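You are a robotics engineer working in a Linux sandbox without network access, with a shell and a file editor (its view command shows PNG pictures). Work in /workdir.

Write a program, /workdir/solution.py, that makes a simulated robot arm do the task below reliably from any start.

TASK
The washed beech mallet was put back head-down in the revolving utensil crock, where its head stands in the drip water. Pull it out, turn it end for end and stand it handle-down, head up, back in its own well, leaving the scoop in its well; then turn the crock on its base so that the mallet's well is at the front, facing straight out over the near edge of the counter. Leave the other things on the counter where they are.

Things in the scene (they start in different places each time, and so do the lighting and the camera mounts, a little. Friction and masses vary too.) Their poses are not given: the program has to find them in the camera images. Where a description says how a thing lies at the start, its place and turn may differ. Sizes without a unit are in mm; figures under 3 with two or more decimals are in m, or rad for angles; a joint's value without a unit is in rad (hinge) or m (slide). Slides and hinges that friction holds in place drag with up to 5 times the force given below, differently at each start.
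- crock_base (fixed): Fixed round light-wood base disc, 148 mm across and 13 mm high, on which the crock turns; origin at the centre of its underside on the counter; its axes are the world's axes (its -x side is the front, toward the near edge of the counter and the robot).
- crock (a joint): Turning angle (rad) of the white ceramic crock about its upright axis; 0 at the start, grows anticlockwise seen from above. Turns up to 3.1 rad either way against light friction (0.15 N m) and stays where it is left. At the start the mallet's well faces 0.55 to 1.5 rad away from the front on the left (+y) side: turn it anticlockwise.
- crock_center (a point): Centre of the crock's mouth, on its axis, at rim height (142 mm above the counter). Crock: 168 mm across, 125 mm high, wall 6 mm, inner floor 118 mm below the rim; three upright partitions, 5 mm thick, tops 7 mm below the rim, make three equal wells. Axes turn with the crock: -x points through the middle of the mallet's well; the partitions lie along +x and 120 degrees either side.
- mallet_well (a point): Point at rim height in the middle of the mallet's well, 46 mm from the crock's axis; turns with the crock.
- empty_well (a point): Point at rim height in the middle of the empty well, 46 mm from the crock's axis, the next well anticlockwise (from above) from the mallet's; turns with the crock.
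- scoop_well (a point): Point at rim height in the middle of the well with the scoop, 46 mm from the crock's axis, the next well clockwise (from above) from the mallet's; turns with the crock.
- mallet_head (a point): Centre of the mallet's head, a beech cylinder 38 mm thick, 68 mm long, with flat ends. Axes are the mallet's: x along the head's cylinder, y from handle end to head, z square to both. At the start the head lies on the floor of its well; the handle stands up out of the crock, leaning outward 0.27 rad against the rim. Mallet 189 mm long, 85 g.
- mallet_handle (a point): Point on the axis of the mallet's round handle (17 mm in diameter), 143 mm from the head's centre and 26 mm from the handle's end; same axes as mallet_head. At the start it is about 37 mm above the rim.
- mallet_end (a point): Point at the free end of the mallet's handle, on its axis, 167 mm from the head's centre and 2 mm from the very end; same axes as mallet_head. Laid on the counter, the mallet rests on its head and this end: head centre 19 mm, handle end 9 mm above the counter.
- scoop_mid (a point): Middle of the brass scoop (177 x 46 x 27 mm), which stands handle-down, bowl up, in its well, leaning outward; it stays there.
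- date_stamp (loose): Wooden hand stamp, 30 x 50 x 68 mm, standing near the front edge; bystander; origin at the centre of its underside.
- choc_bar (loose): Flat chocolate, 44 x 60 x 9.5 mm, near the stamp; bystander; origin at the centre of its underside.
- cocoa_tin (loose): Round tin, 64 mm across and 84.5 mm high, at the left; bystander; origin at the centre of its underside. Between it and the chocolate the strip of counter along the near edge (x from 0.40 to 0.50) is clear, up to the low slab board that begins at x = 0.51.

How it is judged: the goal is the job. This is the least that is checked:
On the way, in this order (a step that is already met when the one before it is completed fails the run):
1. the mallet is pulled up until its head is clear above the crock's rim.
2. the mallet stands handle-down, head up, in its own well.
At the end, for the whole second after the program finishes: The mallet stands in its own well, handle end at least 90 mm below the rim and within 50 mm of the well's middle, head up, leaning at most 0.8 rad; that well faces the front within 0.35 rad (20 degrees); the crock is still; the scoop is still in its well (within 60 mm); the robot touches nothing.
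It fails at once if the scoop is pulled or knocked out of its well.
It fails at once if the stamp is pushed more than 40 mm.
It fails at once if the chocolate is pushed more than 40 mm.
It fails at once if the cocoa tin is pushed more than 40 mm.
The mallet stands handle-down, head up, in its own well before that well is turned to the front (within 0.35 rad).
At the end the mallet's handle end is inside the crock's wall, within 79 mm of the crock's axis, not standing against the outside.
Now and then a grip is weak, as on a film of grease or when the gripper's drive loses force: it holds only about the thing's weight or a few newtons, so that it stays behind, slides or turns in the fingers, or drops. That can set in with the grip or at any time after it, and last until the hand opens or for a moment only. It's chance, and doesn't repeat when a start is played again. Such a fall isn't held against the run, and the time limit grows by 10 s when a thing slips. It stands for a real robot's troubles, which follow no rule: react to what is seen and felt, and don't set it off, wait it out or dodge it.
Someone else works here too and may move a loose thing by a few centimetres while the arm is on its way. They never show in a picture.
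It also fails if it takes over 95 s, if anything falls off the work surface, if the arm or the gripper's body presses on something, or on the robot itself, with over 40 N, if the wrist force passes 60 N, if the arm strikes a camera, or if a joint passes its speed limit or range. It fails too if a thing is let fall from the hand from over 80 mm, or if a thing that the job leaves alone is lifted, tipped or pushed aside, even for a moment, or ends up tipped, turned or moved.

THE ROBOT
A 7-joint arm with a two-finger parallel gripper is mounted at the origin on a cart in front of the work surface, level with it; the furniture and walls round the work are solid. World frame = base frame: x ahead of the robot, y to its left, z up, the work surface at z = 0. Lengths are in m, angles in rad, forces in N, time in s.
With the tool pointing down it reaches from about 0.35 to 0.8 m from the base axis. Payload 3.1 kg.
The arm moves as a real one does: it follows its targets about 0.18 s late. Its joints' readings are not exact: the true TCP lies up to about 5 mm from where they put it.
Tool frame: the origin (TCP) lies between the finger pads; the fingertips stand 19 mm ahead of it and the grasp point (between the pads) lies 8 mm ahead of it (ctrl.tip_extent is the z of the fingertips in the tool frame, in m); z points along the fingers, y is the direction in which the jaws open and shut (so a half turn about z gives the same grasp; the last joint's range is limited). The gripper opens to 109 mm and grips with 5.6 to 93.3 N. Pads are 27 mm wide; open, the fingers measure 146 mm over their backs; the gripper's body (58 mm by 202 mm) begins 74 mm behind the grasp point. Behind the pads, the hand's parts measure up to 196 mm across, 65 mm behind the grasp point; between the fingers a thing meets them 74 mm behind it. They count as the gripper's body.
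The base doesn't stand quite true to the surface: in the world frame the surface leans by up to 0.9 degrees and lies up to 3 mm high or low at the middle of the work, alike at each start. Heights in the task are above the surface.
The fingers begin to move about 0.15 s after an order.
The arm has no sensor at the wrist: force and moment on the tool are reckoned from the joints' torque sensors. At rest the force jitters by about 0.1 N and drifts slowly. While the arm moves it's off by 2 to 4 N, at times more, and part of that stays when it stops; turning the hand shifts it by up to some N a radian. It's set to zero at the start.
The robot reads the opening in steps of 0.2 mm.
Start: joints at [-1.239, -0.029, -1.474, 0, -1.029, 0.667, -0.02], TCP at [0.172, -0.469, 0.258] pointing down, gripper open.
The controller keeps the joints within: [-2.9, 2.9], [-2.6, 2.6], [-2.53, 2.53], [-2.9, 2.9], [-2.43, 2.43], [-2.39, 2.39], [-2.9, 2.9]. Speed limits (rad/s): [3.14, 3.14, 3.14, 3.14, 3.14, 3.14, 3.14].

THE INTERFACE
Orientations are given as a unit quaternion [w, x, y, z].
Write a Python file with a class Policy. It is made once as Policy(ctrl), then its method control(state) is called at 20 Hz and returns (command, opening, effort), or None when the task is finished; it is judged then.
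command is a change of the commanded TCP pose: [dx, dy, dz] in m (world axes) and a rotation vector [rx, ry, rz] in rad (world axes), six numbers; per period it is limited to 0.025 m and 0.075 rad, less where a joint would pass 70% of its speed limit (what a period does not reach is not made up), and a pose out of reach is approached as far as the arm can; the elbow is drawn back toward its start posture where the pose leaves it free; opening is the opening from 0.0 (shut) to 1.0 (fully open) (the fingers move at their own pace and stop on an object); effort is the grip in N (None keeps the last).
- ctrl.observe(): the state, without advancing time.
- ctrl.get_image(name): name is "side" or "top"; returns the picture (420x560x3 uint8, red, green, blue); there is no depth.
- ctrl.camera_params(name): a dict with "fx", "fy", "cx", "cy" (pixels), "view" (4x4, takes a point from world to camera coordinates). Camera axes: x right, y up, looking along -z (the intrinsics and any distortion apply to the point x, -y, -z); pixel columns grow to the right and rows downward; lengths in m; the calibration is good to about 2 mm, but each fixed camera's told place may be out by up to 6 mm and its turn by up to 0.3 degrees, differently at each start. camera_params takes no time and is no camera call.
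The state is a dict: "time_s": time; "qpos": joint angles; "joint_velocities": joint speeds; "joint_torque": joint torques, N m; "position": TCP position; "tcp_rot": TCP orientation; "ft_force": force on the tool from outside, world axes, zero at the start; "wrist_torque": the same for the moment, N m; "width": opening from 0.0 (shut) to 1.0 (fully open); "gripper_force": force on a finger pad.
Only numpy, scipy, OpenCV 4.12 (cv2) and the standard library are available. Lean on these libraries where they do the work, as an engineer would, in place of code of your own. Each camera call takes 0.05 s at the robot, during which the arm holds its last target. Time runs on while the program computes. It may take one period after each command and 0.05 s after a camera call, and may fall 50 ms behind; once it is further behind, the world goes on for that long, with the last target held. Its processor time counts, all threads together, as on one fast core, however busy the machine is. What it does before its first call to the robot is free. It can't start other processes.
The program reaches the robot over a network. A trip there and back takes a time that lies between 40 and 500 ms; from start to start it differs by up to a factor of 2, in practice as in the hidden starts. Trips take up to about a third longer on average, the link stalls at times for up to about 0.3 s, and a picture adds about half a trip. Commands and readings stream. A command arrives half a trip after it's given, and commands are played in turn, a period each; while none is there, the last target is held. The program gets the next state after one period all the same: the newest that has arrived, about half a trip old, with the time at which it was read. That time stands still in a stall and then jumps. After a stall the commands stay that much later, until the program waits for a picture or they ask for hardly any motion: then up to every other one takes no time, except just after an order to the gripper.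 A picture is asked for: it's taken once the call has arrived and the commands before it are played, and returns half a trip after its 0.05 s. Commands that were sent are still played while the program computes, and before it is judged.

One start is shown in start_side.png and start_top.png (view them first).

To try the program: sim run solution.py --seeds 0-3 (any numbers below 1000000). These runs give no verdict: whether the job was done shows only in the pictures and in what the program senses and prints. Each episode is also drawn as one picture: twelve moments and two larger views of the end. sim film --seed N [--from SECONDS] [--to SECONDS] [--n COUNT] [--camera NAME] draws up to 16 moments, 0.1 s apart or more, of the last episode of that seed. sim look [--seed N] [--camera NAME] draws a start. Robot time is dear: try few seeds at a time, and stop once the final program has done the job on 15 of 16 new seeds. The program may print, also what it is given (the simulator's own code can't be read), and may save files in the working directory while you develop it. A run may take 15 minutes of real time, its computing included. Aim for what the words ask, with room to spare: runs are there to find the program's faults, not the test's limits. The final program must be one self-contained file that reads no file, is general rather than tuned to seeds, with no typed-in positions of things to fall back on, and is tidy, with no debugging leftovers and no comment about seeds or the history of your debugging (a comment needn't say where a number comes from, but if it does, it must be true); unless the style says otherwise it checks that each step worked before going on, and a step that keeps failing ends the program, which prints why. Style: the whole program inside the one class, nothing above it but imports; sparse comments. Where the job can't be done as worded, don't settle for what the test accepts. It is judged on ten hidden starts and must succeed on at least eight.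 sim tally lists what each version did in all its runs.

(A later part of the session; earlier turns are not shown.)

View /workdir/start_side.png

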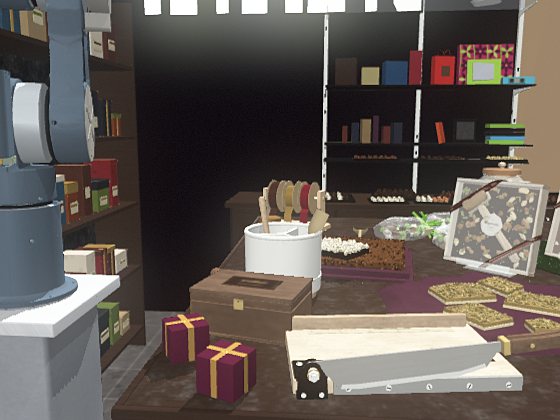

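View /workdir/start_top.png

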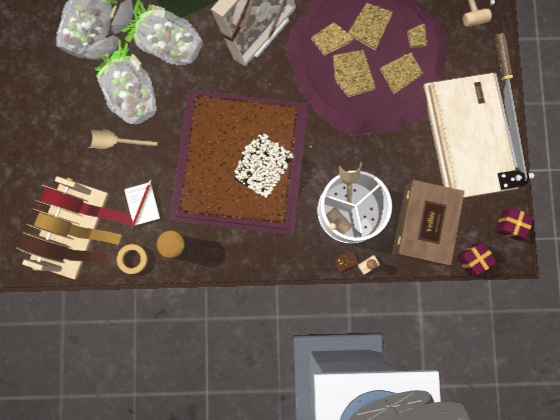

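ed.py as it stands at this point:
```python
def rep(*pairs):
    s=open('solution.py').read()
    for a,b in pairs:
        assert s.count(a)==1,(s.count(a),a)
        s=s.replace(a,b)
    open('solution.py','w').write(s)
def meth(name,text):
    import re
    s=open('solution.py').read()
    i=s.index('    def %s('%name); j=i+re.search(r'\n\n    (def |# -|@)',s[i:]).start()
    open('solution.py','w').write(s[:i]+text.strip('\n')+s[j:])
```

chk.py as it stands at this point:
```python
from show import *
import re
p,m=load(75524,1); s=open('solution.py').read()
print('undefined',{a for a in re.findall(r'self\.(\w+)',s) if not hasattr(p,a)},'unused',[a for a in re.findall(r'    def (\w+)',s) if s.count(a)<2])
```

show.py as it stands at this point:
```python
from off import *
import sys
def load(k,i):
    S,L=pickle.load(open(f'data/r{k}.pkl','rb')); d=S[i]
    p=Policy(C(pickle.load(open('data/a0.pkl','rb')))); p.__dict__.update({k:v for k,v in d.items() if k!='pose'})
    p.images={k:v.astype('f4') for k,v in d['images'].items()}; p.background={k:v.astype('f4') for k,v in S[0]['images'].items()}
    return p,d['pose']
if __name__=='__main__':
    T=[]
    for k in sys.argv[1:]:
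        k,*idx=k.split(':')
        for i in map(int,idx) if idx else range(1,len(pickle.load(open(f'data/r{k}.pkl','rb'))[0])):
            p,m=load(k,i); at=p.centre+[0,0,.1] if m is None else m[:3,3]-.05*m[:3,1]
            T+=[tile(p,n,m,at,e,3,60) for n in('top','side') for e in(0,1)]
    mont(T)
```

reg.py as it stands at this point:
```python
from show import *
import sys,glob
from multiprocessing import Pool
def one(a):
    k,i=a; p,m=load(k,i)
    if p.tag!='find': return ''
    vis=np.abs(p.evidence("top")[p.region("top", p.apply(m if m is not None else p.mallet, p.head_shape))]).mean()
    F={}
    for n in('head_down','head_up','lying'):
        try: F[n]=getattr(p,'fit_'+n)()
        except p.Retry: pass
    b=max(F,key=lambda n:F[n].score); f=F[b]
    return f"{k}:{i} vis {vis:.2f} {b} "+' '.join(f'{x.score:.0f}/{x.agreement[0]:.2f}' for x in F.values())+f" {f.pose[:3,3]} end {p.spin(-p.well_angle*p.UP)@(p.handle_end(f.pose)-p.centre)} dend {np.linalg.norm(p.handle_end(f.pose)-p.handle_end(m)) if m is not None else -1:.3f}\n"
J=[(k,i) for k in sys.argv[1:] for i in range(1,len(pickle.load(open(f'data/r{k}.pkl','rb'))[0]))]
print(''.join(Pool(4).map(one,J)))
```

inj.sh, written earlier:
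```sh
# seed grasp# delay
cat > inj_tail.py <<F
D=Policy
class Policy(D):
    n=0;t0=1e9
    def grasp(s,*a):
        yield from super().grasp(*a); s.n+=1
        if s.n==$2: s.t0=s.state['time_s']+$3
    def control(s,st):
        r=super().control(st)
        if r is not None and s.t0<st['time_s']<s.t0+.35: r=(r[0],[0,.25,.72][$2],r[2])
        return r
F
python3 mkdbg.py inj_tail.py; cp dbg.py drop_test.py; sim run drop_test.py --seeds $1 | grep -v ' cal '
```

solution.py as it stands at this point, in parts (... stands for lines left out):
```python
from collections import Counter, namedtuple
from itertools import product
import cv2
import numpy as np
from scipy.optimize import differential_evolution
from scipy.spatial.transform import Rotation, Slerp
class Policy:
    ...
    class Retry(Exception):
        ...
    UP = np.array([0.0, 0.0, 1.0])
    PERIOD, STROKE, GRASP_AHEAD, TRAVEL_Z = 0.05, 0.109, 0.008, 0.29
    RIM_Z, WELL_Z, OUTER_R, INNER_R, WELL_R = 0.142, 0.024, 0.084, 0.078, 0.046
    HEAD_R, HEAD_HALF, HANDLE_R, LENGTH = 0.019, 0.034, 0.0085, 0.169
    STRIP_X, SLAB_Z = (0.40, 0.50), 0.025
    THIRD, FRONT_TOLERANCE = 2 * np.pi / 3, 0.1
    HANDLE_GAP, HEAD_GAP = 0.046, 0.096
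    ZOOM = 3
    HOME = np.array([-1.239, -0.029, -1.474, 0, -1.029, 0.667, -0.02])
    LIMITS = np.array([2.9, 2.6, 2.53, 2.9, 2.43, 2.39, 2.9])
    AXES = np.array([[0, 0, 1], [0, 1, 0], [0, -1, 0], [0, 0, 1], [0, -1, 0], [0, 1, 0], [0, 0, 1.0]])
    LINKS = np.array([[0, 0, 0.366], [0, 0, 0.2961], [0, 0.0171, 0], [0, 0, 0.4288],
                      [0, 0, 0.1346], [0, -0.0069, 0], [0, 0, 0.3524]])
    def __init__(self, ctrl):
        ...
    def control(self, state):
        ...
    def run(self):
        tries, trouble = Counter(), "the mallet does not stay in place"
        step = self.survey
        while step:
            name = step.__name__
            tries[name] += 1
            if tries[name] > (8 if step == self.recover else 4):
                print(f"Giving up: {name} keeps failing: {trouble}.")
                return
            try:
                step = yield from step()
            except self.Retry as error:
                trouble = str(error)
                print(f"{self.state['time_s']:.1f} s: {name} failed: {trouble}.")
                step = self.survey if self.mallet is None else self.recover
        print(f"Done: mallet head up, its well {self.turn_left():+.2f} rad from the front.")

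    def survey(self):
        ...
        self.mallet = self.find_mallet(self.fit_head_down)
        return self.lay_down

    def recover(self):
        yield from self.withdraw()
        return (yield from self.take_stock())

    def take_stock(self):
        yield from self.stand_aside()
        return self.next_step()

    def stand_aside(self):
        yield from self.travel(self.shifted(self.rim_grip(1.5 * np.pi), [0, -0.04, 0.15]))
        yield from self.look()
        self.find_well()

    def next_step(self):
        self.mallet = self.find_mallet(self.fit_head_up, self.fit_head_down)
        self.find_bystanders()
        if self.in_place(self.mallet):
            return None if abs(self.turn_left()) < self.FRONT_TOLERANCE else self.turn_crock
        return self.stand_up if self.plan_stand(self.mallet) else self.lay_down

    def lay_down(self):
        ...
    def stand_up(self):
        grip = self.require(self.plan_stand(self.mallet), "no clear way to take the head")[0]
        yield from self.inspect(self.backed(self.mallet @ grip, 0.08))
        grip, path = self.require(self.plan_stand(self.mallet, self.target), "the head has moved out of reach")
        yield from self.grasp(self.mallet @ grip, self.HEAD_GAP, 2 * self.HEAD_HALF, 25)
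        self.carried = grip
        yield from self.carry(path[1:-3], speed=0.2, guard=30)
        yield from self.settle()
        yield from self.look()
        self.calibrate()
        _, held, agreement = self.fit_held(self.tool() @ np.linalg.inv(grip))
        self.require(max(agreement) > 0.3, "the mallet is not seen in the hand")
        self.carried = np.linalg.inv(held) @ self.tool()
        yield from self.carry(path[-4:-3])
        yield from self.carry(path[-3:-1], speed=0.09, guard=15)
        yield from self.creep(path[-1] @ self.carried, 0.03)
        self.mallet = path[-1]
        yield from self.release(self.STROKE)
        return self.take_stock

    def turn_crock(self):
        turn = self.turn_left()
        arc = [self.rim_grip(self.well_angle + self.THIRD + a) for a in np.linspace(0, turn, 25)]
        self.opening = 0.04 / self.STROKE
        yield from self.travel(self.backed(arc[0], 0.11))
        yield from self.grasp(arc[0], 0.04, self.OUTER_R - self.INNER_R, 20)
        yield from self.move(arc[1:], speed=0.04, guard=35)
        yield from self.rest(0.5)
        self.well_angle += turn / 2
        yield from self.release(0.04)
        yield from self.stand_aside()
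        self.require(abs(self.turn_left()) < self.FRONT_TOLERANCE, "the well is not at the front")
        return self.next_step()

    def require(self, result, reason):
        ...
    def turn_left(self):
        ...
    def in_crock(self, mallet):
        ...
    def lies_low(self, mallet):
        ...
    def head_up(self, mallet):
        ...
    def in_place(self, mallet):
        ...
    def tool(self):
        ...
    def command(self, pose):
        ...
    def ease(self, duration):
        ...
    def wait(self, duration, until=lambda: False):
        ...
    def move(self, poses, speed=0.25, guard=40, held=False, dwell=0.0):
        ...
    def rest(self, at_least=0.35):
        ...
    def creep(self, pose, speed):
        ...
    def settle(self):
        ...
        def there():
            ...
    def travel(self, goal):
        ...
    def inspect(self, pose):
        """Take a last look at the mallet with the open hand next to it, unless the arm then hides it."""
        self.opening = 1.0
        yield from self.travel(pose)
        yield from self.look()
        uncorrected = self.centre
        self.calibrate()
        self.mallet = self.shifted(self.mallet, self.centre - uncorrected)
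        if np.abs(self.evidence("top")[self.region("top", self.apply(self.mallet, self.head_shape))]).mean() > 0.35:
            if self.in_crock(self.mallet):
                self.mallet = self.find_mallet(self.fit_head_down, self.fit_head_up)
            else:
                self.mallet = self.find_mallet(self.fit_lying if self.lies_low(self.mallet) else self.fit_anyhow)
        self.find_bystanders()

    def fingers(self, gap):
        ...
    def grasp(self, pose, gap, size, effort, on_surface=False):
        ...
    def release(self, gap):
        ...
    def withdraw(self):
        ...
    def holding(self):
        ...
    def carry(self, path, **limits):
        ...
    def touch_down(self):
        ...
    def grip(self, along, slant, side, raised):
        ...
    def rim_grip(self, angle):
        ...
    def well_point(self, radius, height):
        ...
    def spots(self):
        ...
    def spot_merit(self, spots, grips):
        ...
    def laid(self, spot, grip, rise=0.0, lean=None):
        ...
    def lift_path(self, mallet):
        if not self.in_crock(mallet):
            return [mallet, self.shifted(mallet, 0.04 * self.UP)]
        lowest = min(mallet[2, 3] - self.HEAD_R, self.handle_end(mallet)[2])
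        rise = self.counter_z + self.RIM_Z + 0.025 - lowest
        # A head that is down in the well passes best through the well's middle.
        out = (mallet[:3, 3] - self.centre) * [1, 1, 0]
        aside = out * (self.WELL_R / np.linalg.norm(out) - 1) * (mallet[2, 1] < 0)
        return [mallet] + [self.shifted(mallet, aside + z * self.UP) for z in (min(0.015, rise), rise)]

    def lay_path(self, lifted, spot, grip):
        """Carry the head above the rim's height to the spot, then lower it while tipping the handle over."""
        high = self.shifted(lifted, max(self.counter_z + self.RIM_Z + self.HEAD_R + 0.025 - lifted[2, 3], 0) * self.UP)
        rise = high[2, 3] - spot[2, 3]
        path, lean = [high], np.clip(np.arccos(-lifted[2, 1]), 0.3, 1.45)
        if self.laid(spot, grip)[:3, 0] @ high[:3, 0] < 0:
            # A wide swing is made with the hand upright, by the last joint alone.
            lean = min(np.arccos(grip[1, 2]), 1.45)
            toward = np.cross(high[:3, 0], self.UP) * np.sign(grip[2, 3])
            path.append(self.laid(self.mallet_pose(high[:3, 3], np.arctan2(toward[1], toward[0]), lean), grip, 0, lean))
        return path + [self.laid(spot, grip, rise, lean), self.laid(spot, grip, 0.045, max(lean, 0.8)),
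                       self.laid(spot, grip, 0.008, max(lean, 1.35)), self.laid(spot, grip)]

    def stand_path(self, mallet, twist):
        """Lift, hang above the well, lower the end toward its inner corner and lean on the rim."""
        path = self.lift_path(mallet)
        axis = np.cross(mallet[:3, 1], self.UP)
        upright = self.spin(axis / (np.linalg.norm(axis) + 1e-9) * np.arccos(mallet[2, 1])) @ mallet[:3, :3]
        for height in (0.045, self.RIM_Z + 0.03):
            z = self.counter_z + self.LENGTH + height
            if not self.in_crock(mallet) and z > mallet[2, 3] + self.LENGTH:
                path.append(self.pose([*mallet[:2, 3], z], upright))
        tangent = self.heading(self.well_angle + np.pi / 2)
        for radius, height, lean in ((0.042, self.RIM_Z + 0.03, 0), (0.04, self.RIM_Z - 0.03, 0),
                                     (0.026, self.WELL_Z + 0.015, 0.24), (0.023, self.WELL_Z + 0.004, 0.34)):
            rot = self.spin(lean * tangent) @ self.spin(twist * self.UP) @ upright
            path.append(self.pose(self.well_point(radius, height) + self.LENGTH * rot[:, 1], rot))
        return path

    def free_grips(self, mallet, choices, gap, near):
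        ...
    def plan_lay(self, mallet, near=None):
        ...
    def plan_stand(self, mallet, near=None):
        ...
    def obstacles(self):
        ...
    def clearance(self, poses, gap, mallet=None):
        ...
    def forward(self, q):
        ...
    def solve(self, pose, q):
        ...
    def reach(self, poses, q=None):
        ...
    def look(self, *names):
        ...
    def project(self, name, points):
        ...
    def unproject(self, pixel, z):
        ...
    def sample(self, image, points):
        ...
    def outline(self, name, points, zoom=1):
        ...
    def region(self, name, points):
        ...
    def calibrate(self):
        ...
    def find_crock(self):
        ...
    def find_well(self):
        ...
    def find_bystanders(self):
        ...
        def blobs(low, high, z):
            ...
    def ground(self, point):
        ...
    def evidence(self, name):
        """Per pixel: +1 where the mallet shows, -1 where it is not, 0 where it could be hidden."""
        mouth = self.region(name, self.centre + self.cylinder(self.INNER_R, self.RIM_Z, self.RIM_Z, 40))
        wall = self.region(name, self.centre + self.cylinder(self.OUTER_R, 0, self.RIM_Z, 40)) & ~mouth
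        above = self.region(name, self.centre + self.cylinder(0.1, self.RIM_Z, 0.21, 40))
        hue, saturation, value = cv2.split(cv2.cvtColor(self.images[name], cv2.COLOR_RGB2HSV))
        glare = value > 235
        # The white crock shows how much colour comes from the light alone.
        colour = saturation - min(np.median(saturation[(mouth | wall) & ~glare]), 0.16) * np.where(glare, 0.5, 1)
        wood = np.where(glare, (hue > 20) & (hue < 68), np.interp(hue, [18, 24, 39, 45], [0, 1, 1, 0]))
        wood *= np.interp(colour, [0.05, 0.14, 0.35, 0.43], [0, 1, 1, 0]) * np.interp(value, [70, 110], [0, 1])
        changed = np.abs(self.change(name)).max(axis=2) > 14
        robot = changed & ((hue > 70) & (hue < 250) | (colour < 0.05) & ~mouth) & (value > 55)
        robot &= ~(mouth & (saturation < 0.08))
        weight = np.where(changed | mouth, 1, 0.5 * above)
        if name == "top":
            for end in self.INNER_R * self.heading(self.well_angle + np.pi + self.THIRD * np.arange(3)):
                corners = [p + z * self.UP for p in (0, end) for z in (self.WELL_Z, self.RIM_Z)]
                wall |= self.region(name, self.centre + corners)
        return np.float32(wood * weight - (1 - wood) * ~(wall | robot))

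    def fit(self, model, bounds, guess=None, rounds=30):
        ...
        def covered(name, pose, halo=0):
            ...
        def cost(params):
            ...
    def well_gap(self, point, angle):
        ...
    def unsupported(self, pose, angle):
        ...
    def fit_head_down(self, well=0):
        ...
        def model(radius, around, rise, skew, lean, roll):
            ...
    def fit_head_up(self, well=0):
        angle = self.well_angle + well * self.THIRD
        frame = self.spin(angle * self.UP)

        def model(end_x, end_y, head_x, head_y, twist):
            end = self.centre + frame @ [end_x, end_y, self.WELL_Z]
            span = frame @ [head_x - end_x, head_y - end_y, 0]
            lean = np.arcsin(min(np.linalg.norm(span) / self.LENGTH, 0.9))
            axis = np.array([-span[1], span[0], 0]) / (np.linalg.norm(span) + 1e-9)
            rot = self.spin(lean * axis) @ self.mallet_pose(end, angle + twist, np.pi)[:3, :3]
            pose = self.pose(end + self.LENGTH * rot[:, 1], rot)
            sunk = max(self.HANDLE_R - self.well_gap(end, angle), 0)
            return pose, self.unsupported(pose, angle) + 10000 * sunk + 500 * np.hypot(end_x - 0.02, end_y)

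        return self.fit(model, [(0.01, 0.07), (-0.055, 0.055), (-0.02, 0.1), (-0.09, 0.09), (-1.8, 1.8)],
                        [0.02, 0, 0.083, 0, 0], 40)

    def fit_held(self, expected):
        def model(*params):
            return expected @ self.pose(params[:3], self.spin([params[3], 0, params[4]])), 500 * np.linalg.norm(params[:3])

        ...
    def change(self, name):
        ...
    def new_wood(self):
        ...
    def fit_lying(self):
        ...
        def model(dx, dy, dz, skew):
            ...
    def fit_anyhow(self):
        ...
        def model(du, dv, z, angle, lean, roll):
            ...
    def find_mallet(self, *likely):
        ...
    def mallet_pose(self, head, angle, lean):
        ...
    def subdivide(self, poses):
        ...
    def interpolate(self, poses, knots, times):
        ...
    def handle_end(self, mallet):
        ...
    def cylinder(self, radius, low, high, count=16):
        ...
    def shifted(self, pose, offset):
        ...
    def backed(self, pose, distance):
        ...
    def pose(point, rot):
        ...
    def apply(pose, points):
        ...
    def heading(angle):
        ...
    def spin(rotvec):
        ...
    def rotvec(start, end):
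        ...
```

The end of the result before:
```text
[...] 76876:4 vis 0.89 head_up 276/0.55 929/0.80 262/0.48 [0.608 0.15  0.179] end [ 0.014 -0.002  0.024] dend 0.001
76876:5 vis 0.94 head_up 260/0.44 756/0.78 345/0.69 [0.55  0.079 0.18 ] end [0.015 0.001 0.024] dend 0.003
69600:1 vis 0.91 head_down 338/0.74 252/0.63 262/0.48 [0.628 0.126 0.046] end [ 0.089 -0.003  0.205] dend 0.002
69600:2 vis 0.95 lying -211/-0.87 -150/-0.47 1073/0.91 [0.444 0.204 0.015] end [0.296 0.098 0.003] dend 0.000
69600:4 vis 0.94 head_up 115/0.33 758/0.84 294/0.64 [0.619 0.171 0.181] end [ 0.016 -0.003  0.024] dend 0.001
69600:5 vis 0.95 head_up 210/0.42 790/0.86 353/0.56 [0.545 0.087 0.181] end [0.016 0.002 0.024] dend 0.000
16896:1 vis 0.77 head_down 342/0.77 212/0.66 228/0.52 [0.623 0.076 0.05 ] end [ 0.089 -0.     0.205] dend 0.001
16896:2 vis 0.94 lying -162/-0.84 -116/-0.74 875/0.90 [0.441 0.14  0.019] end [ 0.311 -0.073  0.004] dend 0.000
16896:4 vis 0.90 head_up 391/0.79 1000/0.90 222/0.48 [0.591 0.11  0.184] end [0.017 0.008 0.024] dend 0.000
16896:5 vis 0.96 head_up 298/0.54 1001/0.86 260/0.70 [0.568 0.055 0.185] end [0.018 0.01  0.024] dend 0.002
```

```bash
cd /workdir; python3 - <<'E'
from ed import *
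rep(("""        yield from self.withdraw()
        return (yield from self.take_stock())""","""        yield from self.withdraw()
        yield from self.stand_aside()
        return self.next_step()"""),
("""    def take_stock(self):
        yield from self.stand_aside()
        return self.next_step()""","""    def check_standing(self):
        yield from self.stand_aside()
        return self.next_step(self.fit_head_up, self.fit_head_down)"""),
("return self.take_stock","return self.check_standing"),
("""front")
        return self.next_step()""","""front")
        return self.next_step(self.fit_head_up, self.fit_head_down)"""),
("""    def next_step(self):
        self.mallet = self.find_mallet(self.fit_head_up, self.fit_head_down)""","""    def next_step(self, *likely):
        self.mallet = self.find_mallet(*likely)"""))
E
python3 chk.py && { bash inj.sh 10 1 1.9 | grep -v fit_; bash inj.sh 3 2 2.5 | grep -v fit_head; }
```

```text
undefined set() unused ['__init__']
seed 10: ran (65.54 s, 25.0 s of it while the program computed)
  peaks (forces smoothed over 0.04 s; joint_speed as a share of its limit): {'wrist_N': 5.57, 'joint_speed': 0.44}
  printed:
    0.0 found; crock [0.65  0.037 0.009] 0.84 end [0.088 0.003 0.206]
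    4.5 found; crock [0.65  0.037 0.004] 0.84 end [0.089 0.001 0.205]
    9.8 grasped 16.3 35 [-1.3 -1.3  0. ] [-0.13  0.79 -0.81  0.4  -0.74  1.27  0.76]
    13.3 s: lay_down failed: the mallet slipped from the fingers.
    13.8 release 0.4 [-0.5 -0.7  2.3] [-0.14  0.55 -0.83  0.5  -0.86  1.27  1.  ]
    17.1 found; crock [0.65  0.037 0.004] 0.85 end [0.084 0.002 0.208]
    24.2 found; crock [0.652 0.035 0.005] 0.85 end [ 0.035 -0.002  0.024]
    24.2 s: lay_down failed: the handle has moved out of reach.
    32.0 found; crock [0.652 0.035 0.005] 0.83 end [0.084 0.001 0.209]
    38.7 found; crock [0.651 0.036 0.004] 0.83 end [0.034 0.002 0.024]
    38.7 s: lay_down failed: the handle has moved out of reach.
    46.3 found; crock [0.651 0.036 0.004] 0.84 end [0.084 0.002 0.209]
    53.0 found; crock [0.652 0.036 0.004] 0.84 end [0.035 0.001 0.024]
    53.0 s: lay_down failed: the handle has moved out of reach.
    60.6 found; crock [0.652 0.036 0.004] 0.84 end [0.084 0.002 0.209]
    Giving up: lay_down keeps failing: the handle has moved out of reach.
    log 44696
seed 10 drawn, picture: /workdir/pics/film_33_10.png
1 run
seed 3: ran (63.83 s, 26.36 s of it while the program computed)
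  peaks (forces smoothed over 0.04 s; joint_speed as a share of its limit): {'wrist_N': 5.24, 'joint_speed': 0.37}
  printed:
    0.0 found; crock [0.586 0.031 0.   ] 1.04 end [ 0.089 -0.005  0.206]
    5.4 found; crock [0.586 0.038 0.003] 1.04 end [ 0.088 -0.     0.206]
    10.1 grasped 16.3 35 [-2.8 -3.6 -1.3] [-0.25  0.61 -1.1   0.54 -0.9   1.03 -2.26]
    16.5 release 16.3 [-3.6 -2.8 -1.2] [ 0.99  0.87 -0.97 -0.34 -0.75  0.98 -0.66]
    20.3    fit_lying 948 [0.91 0.76] [0.441 0.255 0.017] [ 0.094 -0.994  0.062]
    20.3 found; crock [0.588 0.039 0.003] 1.04 end [ 0.414 -0.053  0.003]
    24.3 grasped 67.6 25 [-2.8 -2.9 -0.7] [-0.01  0.18 -1.91  0.6  -0.86  0.33 -1.94]
    28.0 s: stand_up failed: the mallet slipped from the fingers.
    28.4 release 0.4 [-2.3 -2.2 -0.8] [ 0.82  0.71 -0.8  -0.73 -0.9   1.44 -0.97]
    32.4    fit_lying -248 [-0.34 -0.96] [0.335 0.163 0.022] [-0.101  0.993  0.062]
    32.4    fit_anyhow -42 [ 0.04 -0.95] [0.342 0.145 0.022] [-0.068 -0.024 -0.997]
    32.4 s: recover failed: the mallet is not seen.
    35.3    fit_lying -247 [-0.34 -0.96] [0.335 0.16  0.022] [-0.107  0.992  0.062]
    35.3    fit_anyhow -43 [ 0.04 -0.95] [0.335 0.142 0.023] [-0.087  0.001 -0.996]
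    35.3 s: recover failed: the mallet is not seen.
    38.5    fit_lying -242 [-0.33 -0.96] [0.335 0.165 0.022] [-0.091  0.994  0.062]
    38.5    fit_anyhow -57 [ 0.05 -0.94] [0.334 0.144 0.022] [ 0.023 -0.041 -0.999]
    38.5 s: recover failed: the mallet is not seen.
    42.7    fit_lying -241 [-0.33 -0.96] [0.334 0.163 0.022] [-0.118  0.991  0.062]
    42.7    fit_anyhow -42 [ 0.04 -0.94] [0.334 0.143 0.023] [ 0.008 -0.001 -1.   ]
    42.7 s: recover failed: the mallet is not seen.
    47.1    fit_lying -240 [-0.32 -0.96] [0.334 0.163 0.02 ] [-0.122  0.991  0.062]
    47.1    fit_anyhow -37 [ 0.05 -0.94] [0.341 0.143 0.026] [-0.069 -0.019 -0.997]
    47.1 s: recover failed: the mallet is not seen.
    51.1    fit_lying -238 [-0.32 -0.96] [0.339 0.159 0.021] [-0.03   0.998  0.062]
    51.1    fit_anyhow -30 [ 0.07 -0.94] [0.342 0.144 0.022] [-0.088 -0.03  -0.996]
    51.1 s: recover failed: the mallet is not seen.
    55.1    fit_lying -234 [-0.32 -0.96] [0.342 0.16  0.022] [0.009 0.998 0.062]
    55.1    fit_anyhow -31 [ 0.07 -0.95] [0.343 0.144 0.022] [-0.103 -0.038 -0.994]
    55.1 s: recover failed: the mallet is not seen.
    58.9    fit_lying -233 [-0.31 -0.96] [0.335 0.163 0.02 ] [-0.097  0.993  0.062]
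    58.9    fit_anyhow -34 [ 0.06 -0.95] [0.343 0.144 0.023] [-0.105 -0.038 -0.994]
    58.9 s: recover failed: the mallet is not seen.
    Giving up: recover keeps failing: the mallet is not seen.
    log 99968
seed 3 drawn, picture: /workdir/pics/film_34_3.png
1 run
```

```bash
cd /workdir; cp data/r44696.pkl data/re44696.pkl; python3 show.py e44696:2:3;  OMP_NUM_THREADS=1 python3 reg.py e44696; python3 - <<'E'
from show import *
from itertools import product
p,m=load('e44696',2); p.mallet=m; sp=p.spots()
for c,g,r in p.free_grips(m,product([.138],np.arange(1.95,2.8,.1),[1,-1],[0]),.046,None):
    me=p.spot_merit(sp,[g])[0]; l=p.lift_path(m); path=[p.backed(m@g,.1)]+[x@g for x in l+p.lay_path(l[-1],sp[me.argmax()],g)]
    print(c,r,me.max(),[p.reach(path[:k]) is not None for k in range(1,len(path)+1)],p.reach(path[:1]))
E
```

View /workdir/m.png

View /workdir/pics/film_34_3.png

```text
e44696:1 vis 0.83 head_down 355/0.72 313/0.55 247/0.47 [0.623 0.067 0.047] end [0.089 0.001 0.205] dend 0.000
e44696:2 vis 0.60 head_down 364/0.61 314/0.47 85/0.17 [0.616 0.073 0.047] end [0.084 0.002 0.208] dend 0.000
e44696:3 vis 0.50 head_up 310/0.68 317/0.54 155/0.38 [0.594 0.098 0.19 ] end [ 0.035 -0.002  0.024] dend 0.000
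e44696:4 vis 0.56 head_down 376/0.73 330/0.57 90/0.18 [0.617 0.073 0.048] end [0.084 0.001 0.209] dend 0.000
e44696:5 vis 0.50 head_up 307/0.65 315/0.51 150/0.36 [0.595 0.099 0.189] end [0.034 0.002 0.024] dend 0.000
e44696:6 vis 0.57 head_down 378/0.72 330/0.57 90/0.18 [0.617 0.073 0.047] end [0.084 0.002 0.209] dend 0.000
e44696:7 vis 0.50 head_up 309/0.67 317/0.52 156/0.38 [0.595 0.098 0.19 ] end [0.035 0.001 0.024] dend 0.000
e44696:8 vis 0.56 head_down 377/0.73 330/0.57 93/0.22 [0.617 0.073 0.047] end [0.084 0.002 0.209] dend 0.000

(0.138, np.float64(2.749999999999999), -1, 0) 0.023556007 -1.0696176141895626 [True, True, True, True, True, True, True, False, False] [ 0.012  0.453 -0.916  0.142 -0.873  1.022  0.864]
(0.138, np.float64(2.749999999999999), 1, 0) 0.023556007 -1.0696176141895626 [True, True, True, True, True, True, True, False, False] [ 0.012  0.453 -0.914  0.142 -0.876  1.02  -2.277]
(0.138, np.float64(2.649999999999999), -1, 0) 0.022407817 -0.7277818310808304 [True, True, True, True, True, True, True, True, False] [-0.046  0.559 -0.807  0.212 -0.85   1.124  0.833]
(0.138, np.float64(2.649999999999999), 1, 0) 0.022407817 -0.7277818310808304 [True, True, True, True, True, True, True, True, False] [-0.046  0.561 -0.803  0.213 -0.857  1.119 -2.308]
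(0.138, np.float64(2.549999999999999), -1, 0) 0.021242507 -0.22489778583756712 [True, True, True, True, True, True, True, True, False] [-0.096  0.675 -0.692  0.281 -0.813  1.24   0.815]
(0.138, np.float64(2.549999999999999), 1, 0) 0.021242507 -0.22489778583756712 [True, True, True, True, True, True, True, True, False] [-0.097  0.679 -0.683  0.282 -0.827  1.231 -2.326]
(0.138, np.float64(2.4499999999999993), -1, 0) 0.020233294 -0.11642922347298888 [True, True, True, True, True, True, True, True, True] [-0.14   0.797 -0.572  0.35  -0.767  1.366  0.809]
(0.138, np.float64(2.4499999999999993), 1, 0) 0.020233294 -0.11642922347298888 [True, True, True, True, True, True, True, True, True] [-0.141  0.806 -0.555  0.351 -0.79   1.351 -2.331]
(0.138, np.float64(2.3499999999999996), -1, 0) 0.019484602 -0.0925799317691271 [True, True, True, True, True, True, True, True, True] [-0.177  0.922 -0.456  0.418 -0.703  1.505  0.811]
(0.138, np.float64(2.3499999999999996), 1, 0) 0.019484602 -0.0925799317691271 [True, True, True, True, True, True, True, True, True] [-0.178  0.941 -0.424  0.424 -0.726  1.494 -2.322]
(0.138, np.float64(2.2499999999999996), -1, 0) 0.01903501 -0.08512147054302434 [False, False, False, False, False, False, False, False, False] None
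(0.138, np.float64(2.2499999999999996), 1, 0) 0.01903501 -0.08512147054302434 [False, False, False, False, False, False, False, False, False] None
(0.138, np.float64(2.1499999999999995), -1, 0) 0.018736236 -0.08512147054302434 [False, False, False, False, False, False, False, False, False] None
(0.138, np.float64(2.1499999999999995), 1, 0) 0.018736236 -0.08512147054302434 [False, False, False, False, False, False, False, False, False] None
(0.138, np.float64(2.05), -1, 0) 0.018701222 -0.08512147054302434 [False, False, False, False, False, False, False, False, False] None
(0.138, np.float64(2.05), 1, 0) 0.018701222 -0.08512147054302434 [False, False, False, False, False, False, False, False, False] None
(0.138, np.float64(1.95), -1, 0) 0.013176337 -0.08512147054302434 [False, False, False, False, False, False, False, False, False] None
(0.138, np.float64(1.95), 1, 0) 0.013176337 -0.08512147054302434 [False, False, False, False, False, False, False, False, False] None
```

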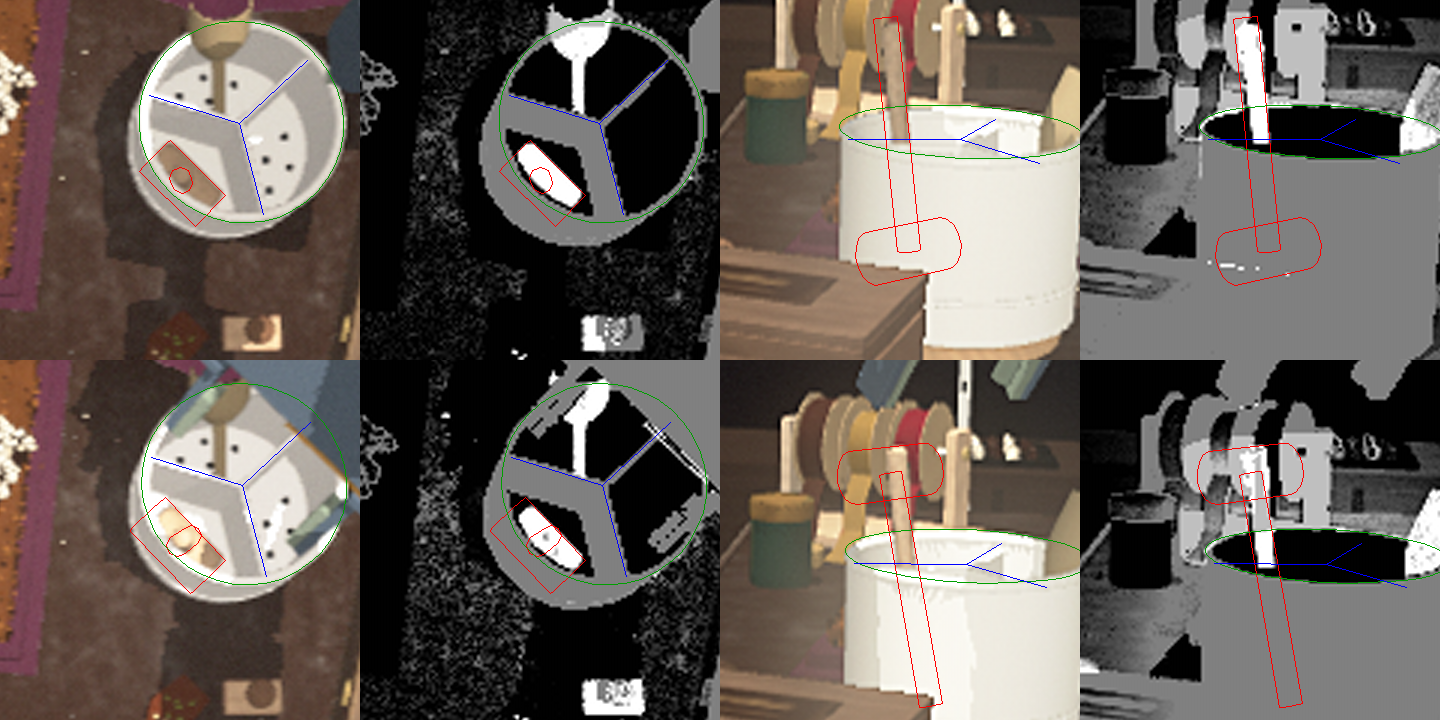

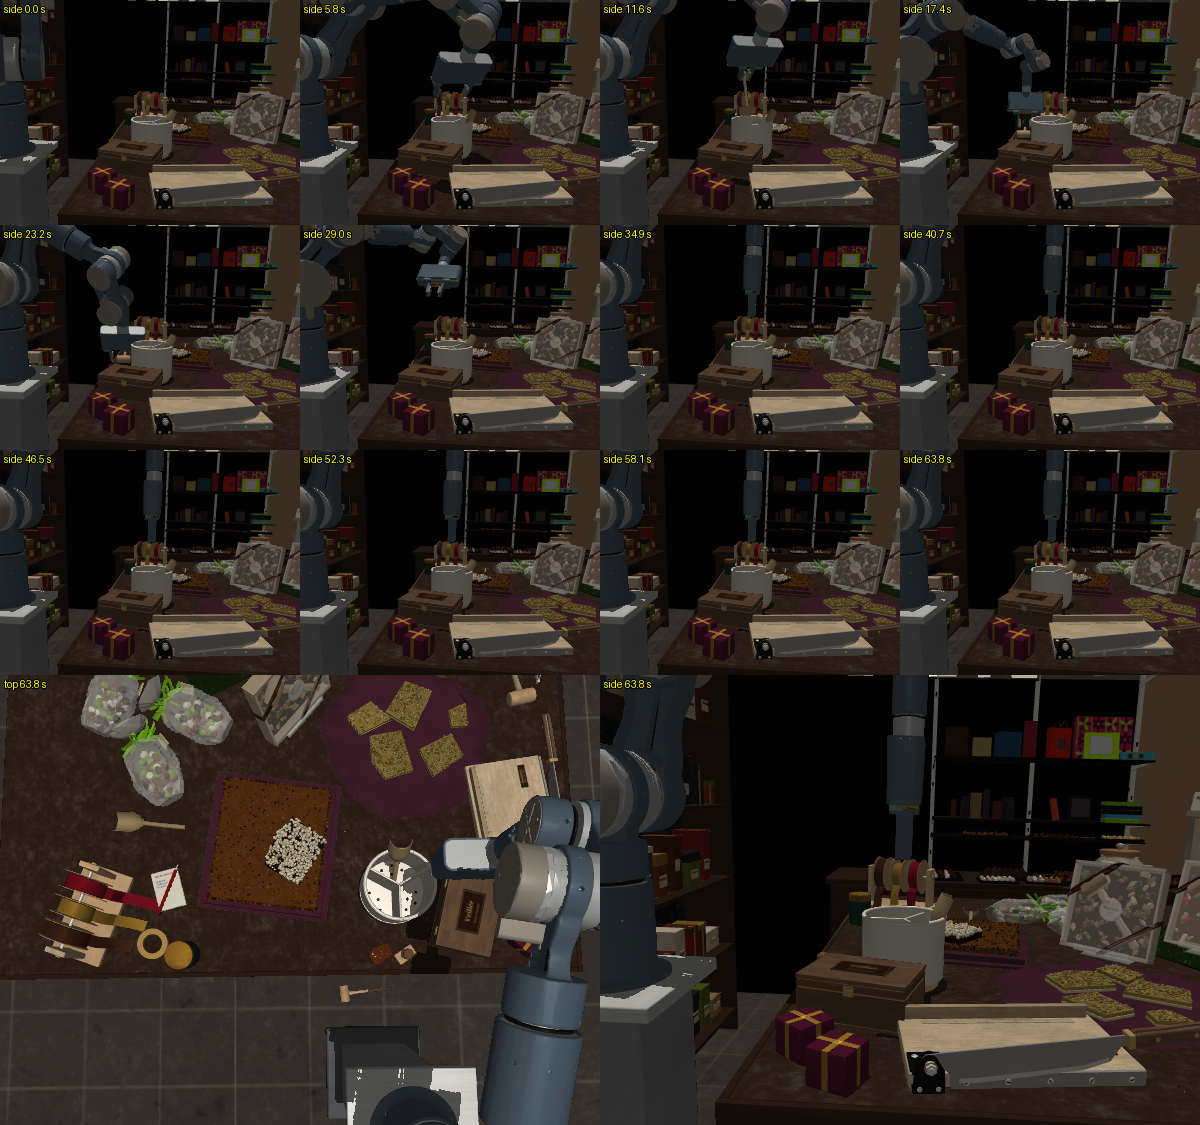

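```bash
cd /workdir; python3 - <<'E'
from ed import *
rep(("self.find_mallet(self.fit_head_down, self.fit_head_up)","self.find_mallet(self.fit_head_up if self.head_up(self.mallet) else self.fit_head_down)"),
("0.5 * above","0.3 * above"),
("""        return self.fit(model, [(0.01, 0.07), (-0.055, 0.055), (-0.02, 0.1), (-0.09, 0.09), (-1.8, 1.8)],
                        [0.02, 0, 0.083, 0, 0], 40)""","""        bounds = [(0.01, 0.07), (-0.055, 0.055), (-0.02, 0.1), (-0.09, 0.09), (-1.8, 1.8)]
        found = self.fit(model, bounds, [0.02, 0, 0.083, 0, 0], 40)
        # The crock cannot hide a head that stands above it.
        return found._replace(score=found.score - 3 * np.sum(self.head_evidence(found.pose) == 0))

    def head_evidence(self, mallet):
        return self.evidence("top")[self.region("top", self.apply(mallet, self.head_shape))]"""),
("""np.abs(self.evidence("top")[self.region("top", self.apply(self.mallet, self.head_shape))]).mean()""","np.abs(self.head_evidence(self.mallet)).mean()"),
("""        return path + [self.laid(spot, grip, rise, lean), self.laid(spot, grip, 0.045, max(lean, 0.8)),
                       self.laid(spot, grip, 0.008, max(lean, 1.35)), self.laid(spot, grip)]""",
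"""        over = self.laid(spot, grip, rise, lean)
        path.append(self.beside_crock(over) if self.near_crock(lifted) else over)
        return path + [self.laid(spot, grip, 0.06, max(lean, 0.8)), self.laid(spot, grip, 0.008, max(lean, 1.35)),
                       self.laid(spot, grip)]

    def beside_crock(self, mallet):
        \"\"\"Where to climb or descend: just clear of the crock, so as not to be high near the counter's edge.\"\"\"
        out = (mallet[:3, 3] - self.centre) * [1, 1, 0]
        return self.shifted(mallet, out * (0.15 / np.linalg.norm(out) - 1))"""),
("self.near_crock(lifted)","np.hypot(*(high[:3, 3] - self.centre)[:2]) < self.OUTER_R"),
("Carry the head above the rim's height to the spot, then lower it while tipping the handle over.","Carry the head out over the rim, then lower it to the spot while tipping the handle over."),
("""        for height in (0.045, self.RIM_Z + 0.03):
            z = self.counter_z + self.LENGTH + height
            if not self.in_crock(mallet) and z > mallet[2, 3] + self.LENGTH:
                path.append(self.pose([*mallet[:2, 3], z], upright))
""","""        if not self.in_crock(mallet):
            path.append(self.pose(mallet[:3, 3] + (self.LENGTH + 0.05) * self.UP, upright))
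            path.append(self.beside_crock(path[-1]))
            path[-1][2, 3] = max(path[-1][2, 3], self.counter_z + self.RIM_Z + 0.03 + self.LENGTH)
"""),
("(8 if step == self.recover else 4)","(5 if step == self.recover else 4)"))
E
python3 chk.py; OMP_NUM_THREADS=1 python3 reg.py e44696 d44696 75524 76876 | cut -c1-70; cat > mc.py <<'E'
from show import *
from multiprocessing import Pool
p,_=load('75524',1)
def one(s):
    r=np.random.default_rng(s); U=r.uniform
    p.centre=np.array([U(.545,.675),U(0,.1),.004]); p.well_angle=np.pi-U(.55,1.5)
    while 1:
        st=np.array([U(.41,.5),U(-.03,.04) if r.random()<.85 else U(.04,.15)]); ch=np.array([U(.42,.48),st[1]+U(-.03,.09)])
        if min(np.linalg.norm(x-p.centre[:2]) for x in(st,ch))>.125 and ch[1]<.19: break
    p.bystanders=dict(tin=(np.array([U(.42,.5),U(.455,.56)]),.034,.0845),stamp=(st,.029,.068),chocolate=(ch,.033,.01))
    m=p.mallet_pose(p.well_point(.043,.043),p.well_angle,.27); info=f"{s} {p.centre} {p.turn_left():.2f} {p.bystanders['tin'][0]} {st} {ch}"
    pl=p.plan_lay(m)
    if not pl: return 'NOLAY '+info
    g,path=pl; sp=p.spots(); spot=sp[p.spot_merit(sp,[g])[0].argmax()]; p.target=path[-1]@g
    c1=p.clearance(p.subdivide([x@g for x in path]),.046).min(); out=g[2,3]<0
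    body=np.r_[p.head_shape,np.linspace([0,0,0],[0,-.169,0],12)]; O=p.obstacles()
    def mc(P,g): return min(np.linalg.norm(p.apply(t@np.linalg.inv(g),body)[:,None]-O,axis=2).min() for t in p.interpolate(np.array([x@g for x in P]),np.arange(len(P)),np.arange(0,len(P)-1,.1)))
    m1=mc(path[3:],g)
    ps=p.plan_stand(spot)
    if not ps: return 'NOSTAND '+info
    g,path=ps; c2=p.clearance(p.subdivide([x@g for x in path]),.096).min(); m2=mc(path[:-3],g)
    return f"{'ok' if min(c1,c2,m1,m2)>.011 and not out else 'tight'} out={out} {c1:.3f} {c2:.3f} {m1:.3f} {m2:.3f} "+info
R=Pool(4).map(one,range(160)); print(sum(x[:2]=='ok' for x in R)); print('\n'.join(x for x in R if x[:2]!='ok'))
E
OMP_NUM_THREADS=1 python3 mc.py
```

```text
undefined set() unused ['__init__']
e44696:1 vis 0.82 head_down 312/0.72 -195/0.60 247/0.47 [0.624 0.067 0
e44696:2 vis 0.60 head_down 357/0.61 -450/0.48 68/0.14 [0.616 0.073 0.
e44696:3 vis 0.50 head_down 283/0.68 -491/0.53 154/0.39 [0.617 0.073 0
e44696:4 vis 0.56 head_down 368/0.72 -506/0.57 74/0.15 [0.618 0.073 0.
e44696:5 vis 0.50 head_down 281/0.65 -528/0.51 150/0.36 [0.617 0.073 0
e44696:6 vis 0.57 head_down 371/0.72 -454/0.58 73/0.15 [0.616 0.073 0.
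e44696:7 vis 0.50 head_down 282/0.66 -501/0.53 156/0.38 [0.617 0.073 0
e44696:8 vis 0.56 head_down 371/0.73 -566/0.47 77/0.16 [0.617 0.073 0.
d44696:1 vis 0.82 head_down 313/0.73 -548/0.54 254/0.48 [0.623 0.067 0
d44696:2 vis 0.75 head_down 422/0.72 -640/0.41 176/0.41 [0.621 0.074 0
d44696:3 vis 0.75 head_down 422/0.66 -403/0.54 64/0.14 [0.623 0.073 0.
d44696:4 vis 0.77 head_down 476/0.73 -385/0.59 181/0.37 [0.624 0.072 0
d44696:5 vis 0.74 head_down 471/0.75 -387/0.59 170/0.35 [0.624 0.072 0
d44696:6 vis 0.70 head_down 488/0.77 -603/0.68 181/0.44 [0.624 0.071 0
d44696:7 vis 0.25 lying -90/-0.75 -1468/-0.50 -26/-0.07 [0.755 0.032 0
d44696:8 vis 0.48 head_down 488/0.75 -587/0.72 186/0.45 [0.623 0.071 0
d44696:9 vis 0.64 head_down 571/0.77 -413/0.78 145/0.31 [0.606 0.038 0
75524:1 vis 0.73 head_down 233/0.61 -663/0.55 157/0.36 [0.636 0.102 0.
75524:2 vis 0.84 lying -170/-0.85 -1272/-0.81 705/0.77 [0.492 0.205 0.
75524:3 vis 0.85 lying -166/-0.84 -1370/-0.79 767/0.81 [0.493 0.202 0.
75524:5 vis 0.81 head_up 199/0.50 686/0.84 148/0.33 [0.619 0.144 0.182
75524:6 vis 0.88 head_up 328/0.60 799/0.83 240/0.44 [0.567 0.07  0.181
76876:1 vis 0.72 head_down 281/0.78 -478/0.75 258/0.53 [0.614 0.105 0.
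76876:2 vis 0.92 lying -175/-0.85 -1176/-0.82 999/0.92 [0.445 0.183 0.
76876:4 vis 0.89 head_up 250/0.45 850/0.82 257/0.47 [0.607 0.151 0.178
76876:5 vis 0.94 head_up 254/0.45 707/0.79 345/0.69 [0.55  0.079 0.18 

147
tight out=False 0.017 0.000 0.025 0.031 1 [0.612 0.095 0.004] 0.69 [0.464 0.458] [ 0.495 -0.   ] [0.47  0.019]
tight out=False 0.010 0.025 0.025 0.031 49 [0.592 0.059 0.004] 0.92 [0.461 0.467] [ 0.466 -0.029] [0.467 0.06 ]
NOSTAND 54 [0.574 0.052 0.004] 0.63 [0.433 0.461] [ 0.435 -0.028] [0.446 0.018]
tight out=False 0.000 0.024 0.024 0.024 60 [0.587 0.003 0.004] 0.60 [0.451 0.489] [0.499 0.101] [0.478 0.19 ]
tight out=False 0.016 0.005 0.025 0.030 61 [0.594 0.077 0.004] 1.19 [0.472 0.48 ] [0.427 0.017] [0.456 0.056]
tight out=True 0.018 0.024 0.009 0.031 64 [0.668 0.052 0.004] 0.61 [0.432 0.459] [0.439 0.049] [0.479 0.094]
tight out=False 0.009 0.029 0.025 0.030 71 [0.578 0.053 0.004] 1.27 [0.467 0.459] [ 0.467 -0.027] [ 0.451 -0.033]
NOSTAND 88 [0.572 0.07  0.004] 1.20 [0.436 0.461] [ 0.472 -0.021] [ 0.43  -0.014]
NOSTAND 90 [0.593 0.068 0.004] 1.04 [0.453 0.455] [ 0.448 -0.021] [0.462 0.052]
tight out=False 0.000 0.024 0.026 0.030 100 [0.654 0.06  0.004] 0.82 [0.475 0.475] [0.414 0.106] [0.467 0.185]
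tight out=True 0.018 0.021 0.010 0.030 106 [0.673 0.004 0.004] 0.67 [0.446 0.461] [0.452 0.055] [0.44  0.048]
NOSTAND 116 [0.567 0.088 0.004] 1.46 [0.495 0.457] [ 0.438 -0.008] [0.431 0.076]
NOSTAND 143 [0.599 0.098 0.004] 1.03 [0.456 0.468] [0.469 0.032] [0.443 0.016]
```

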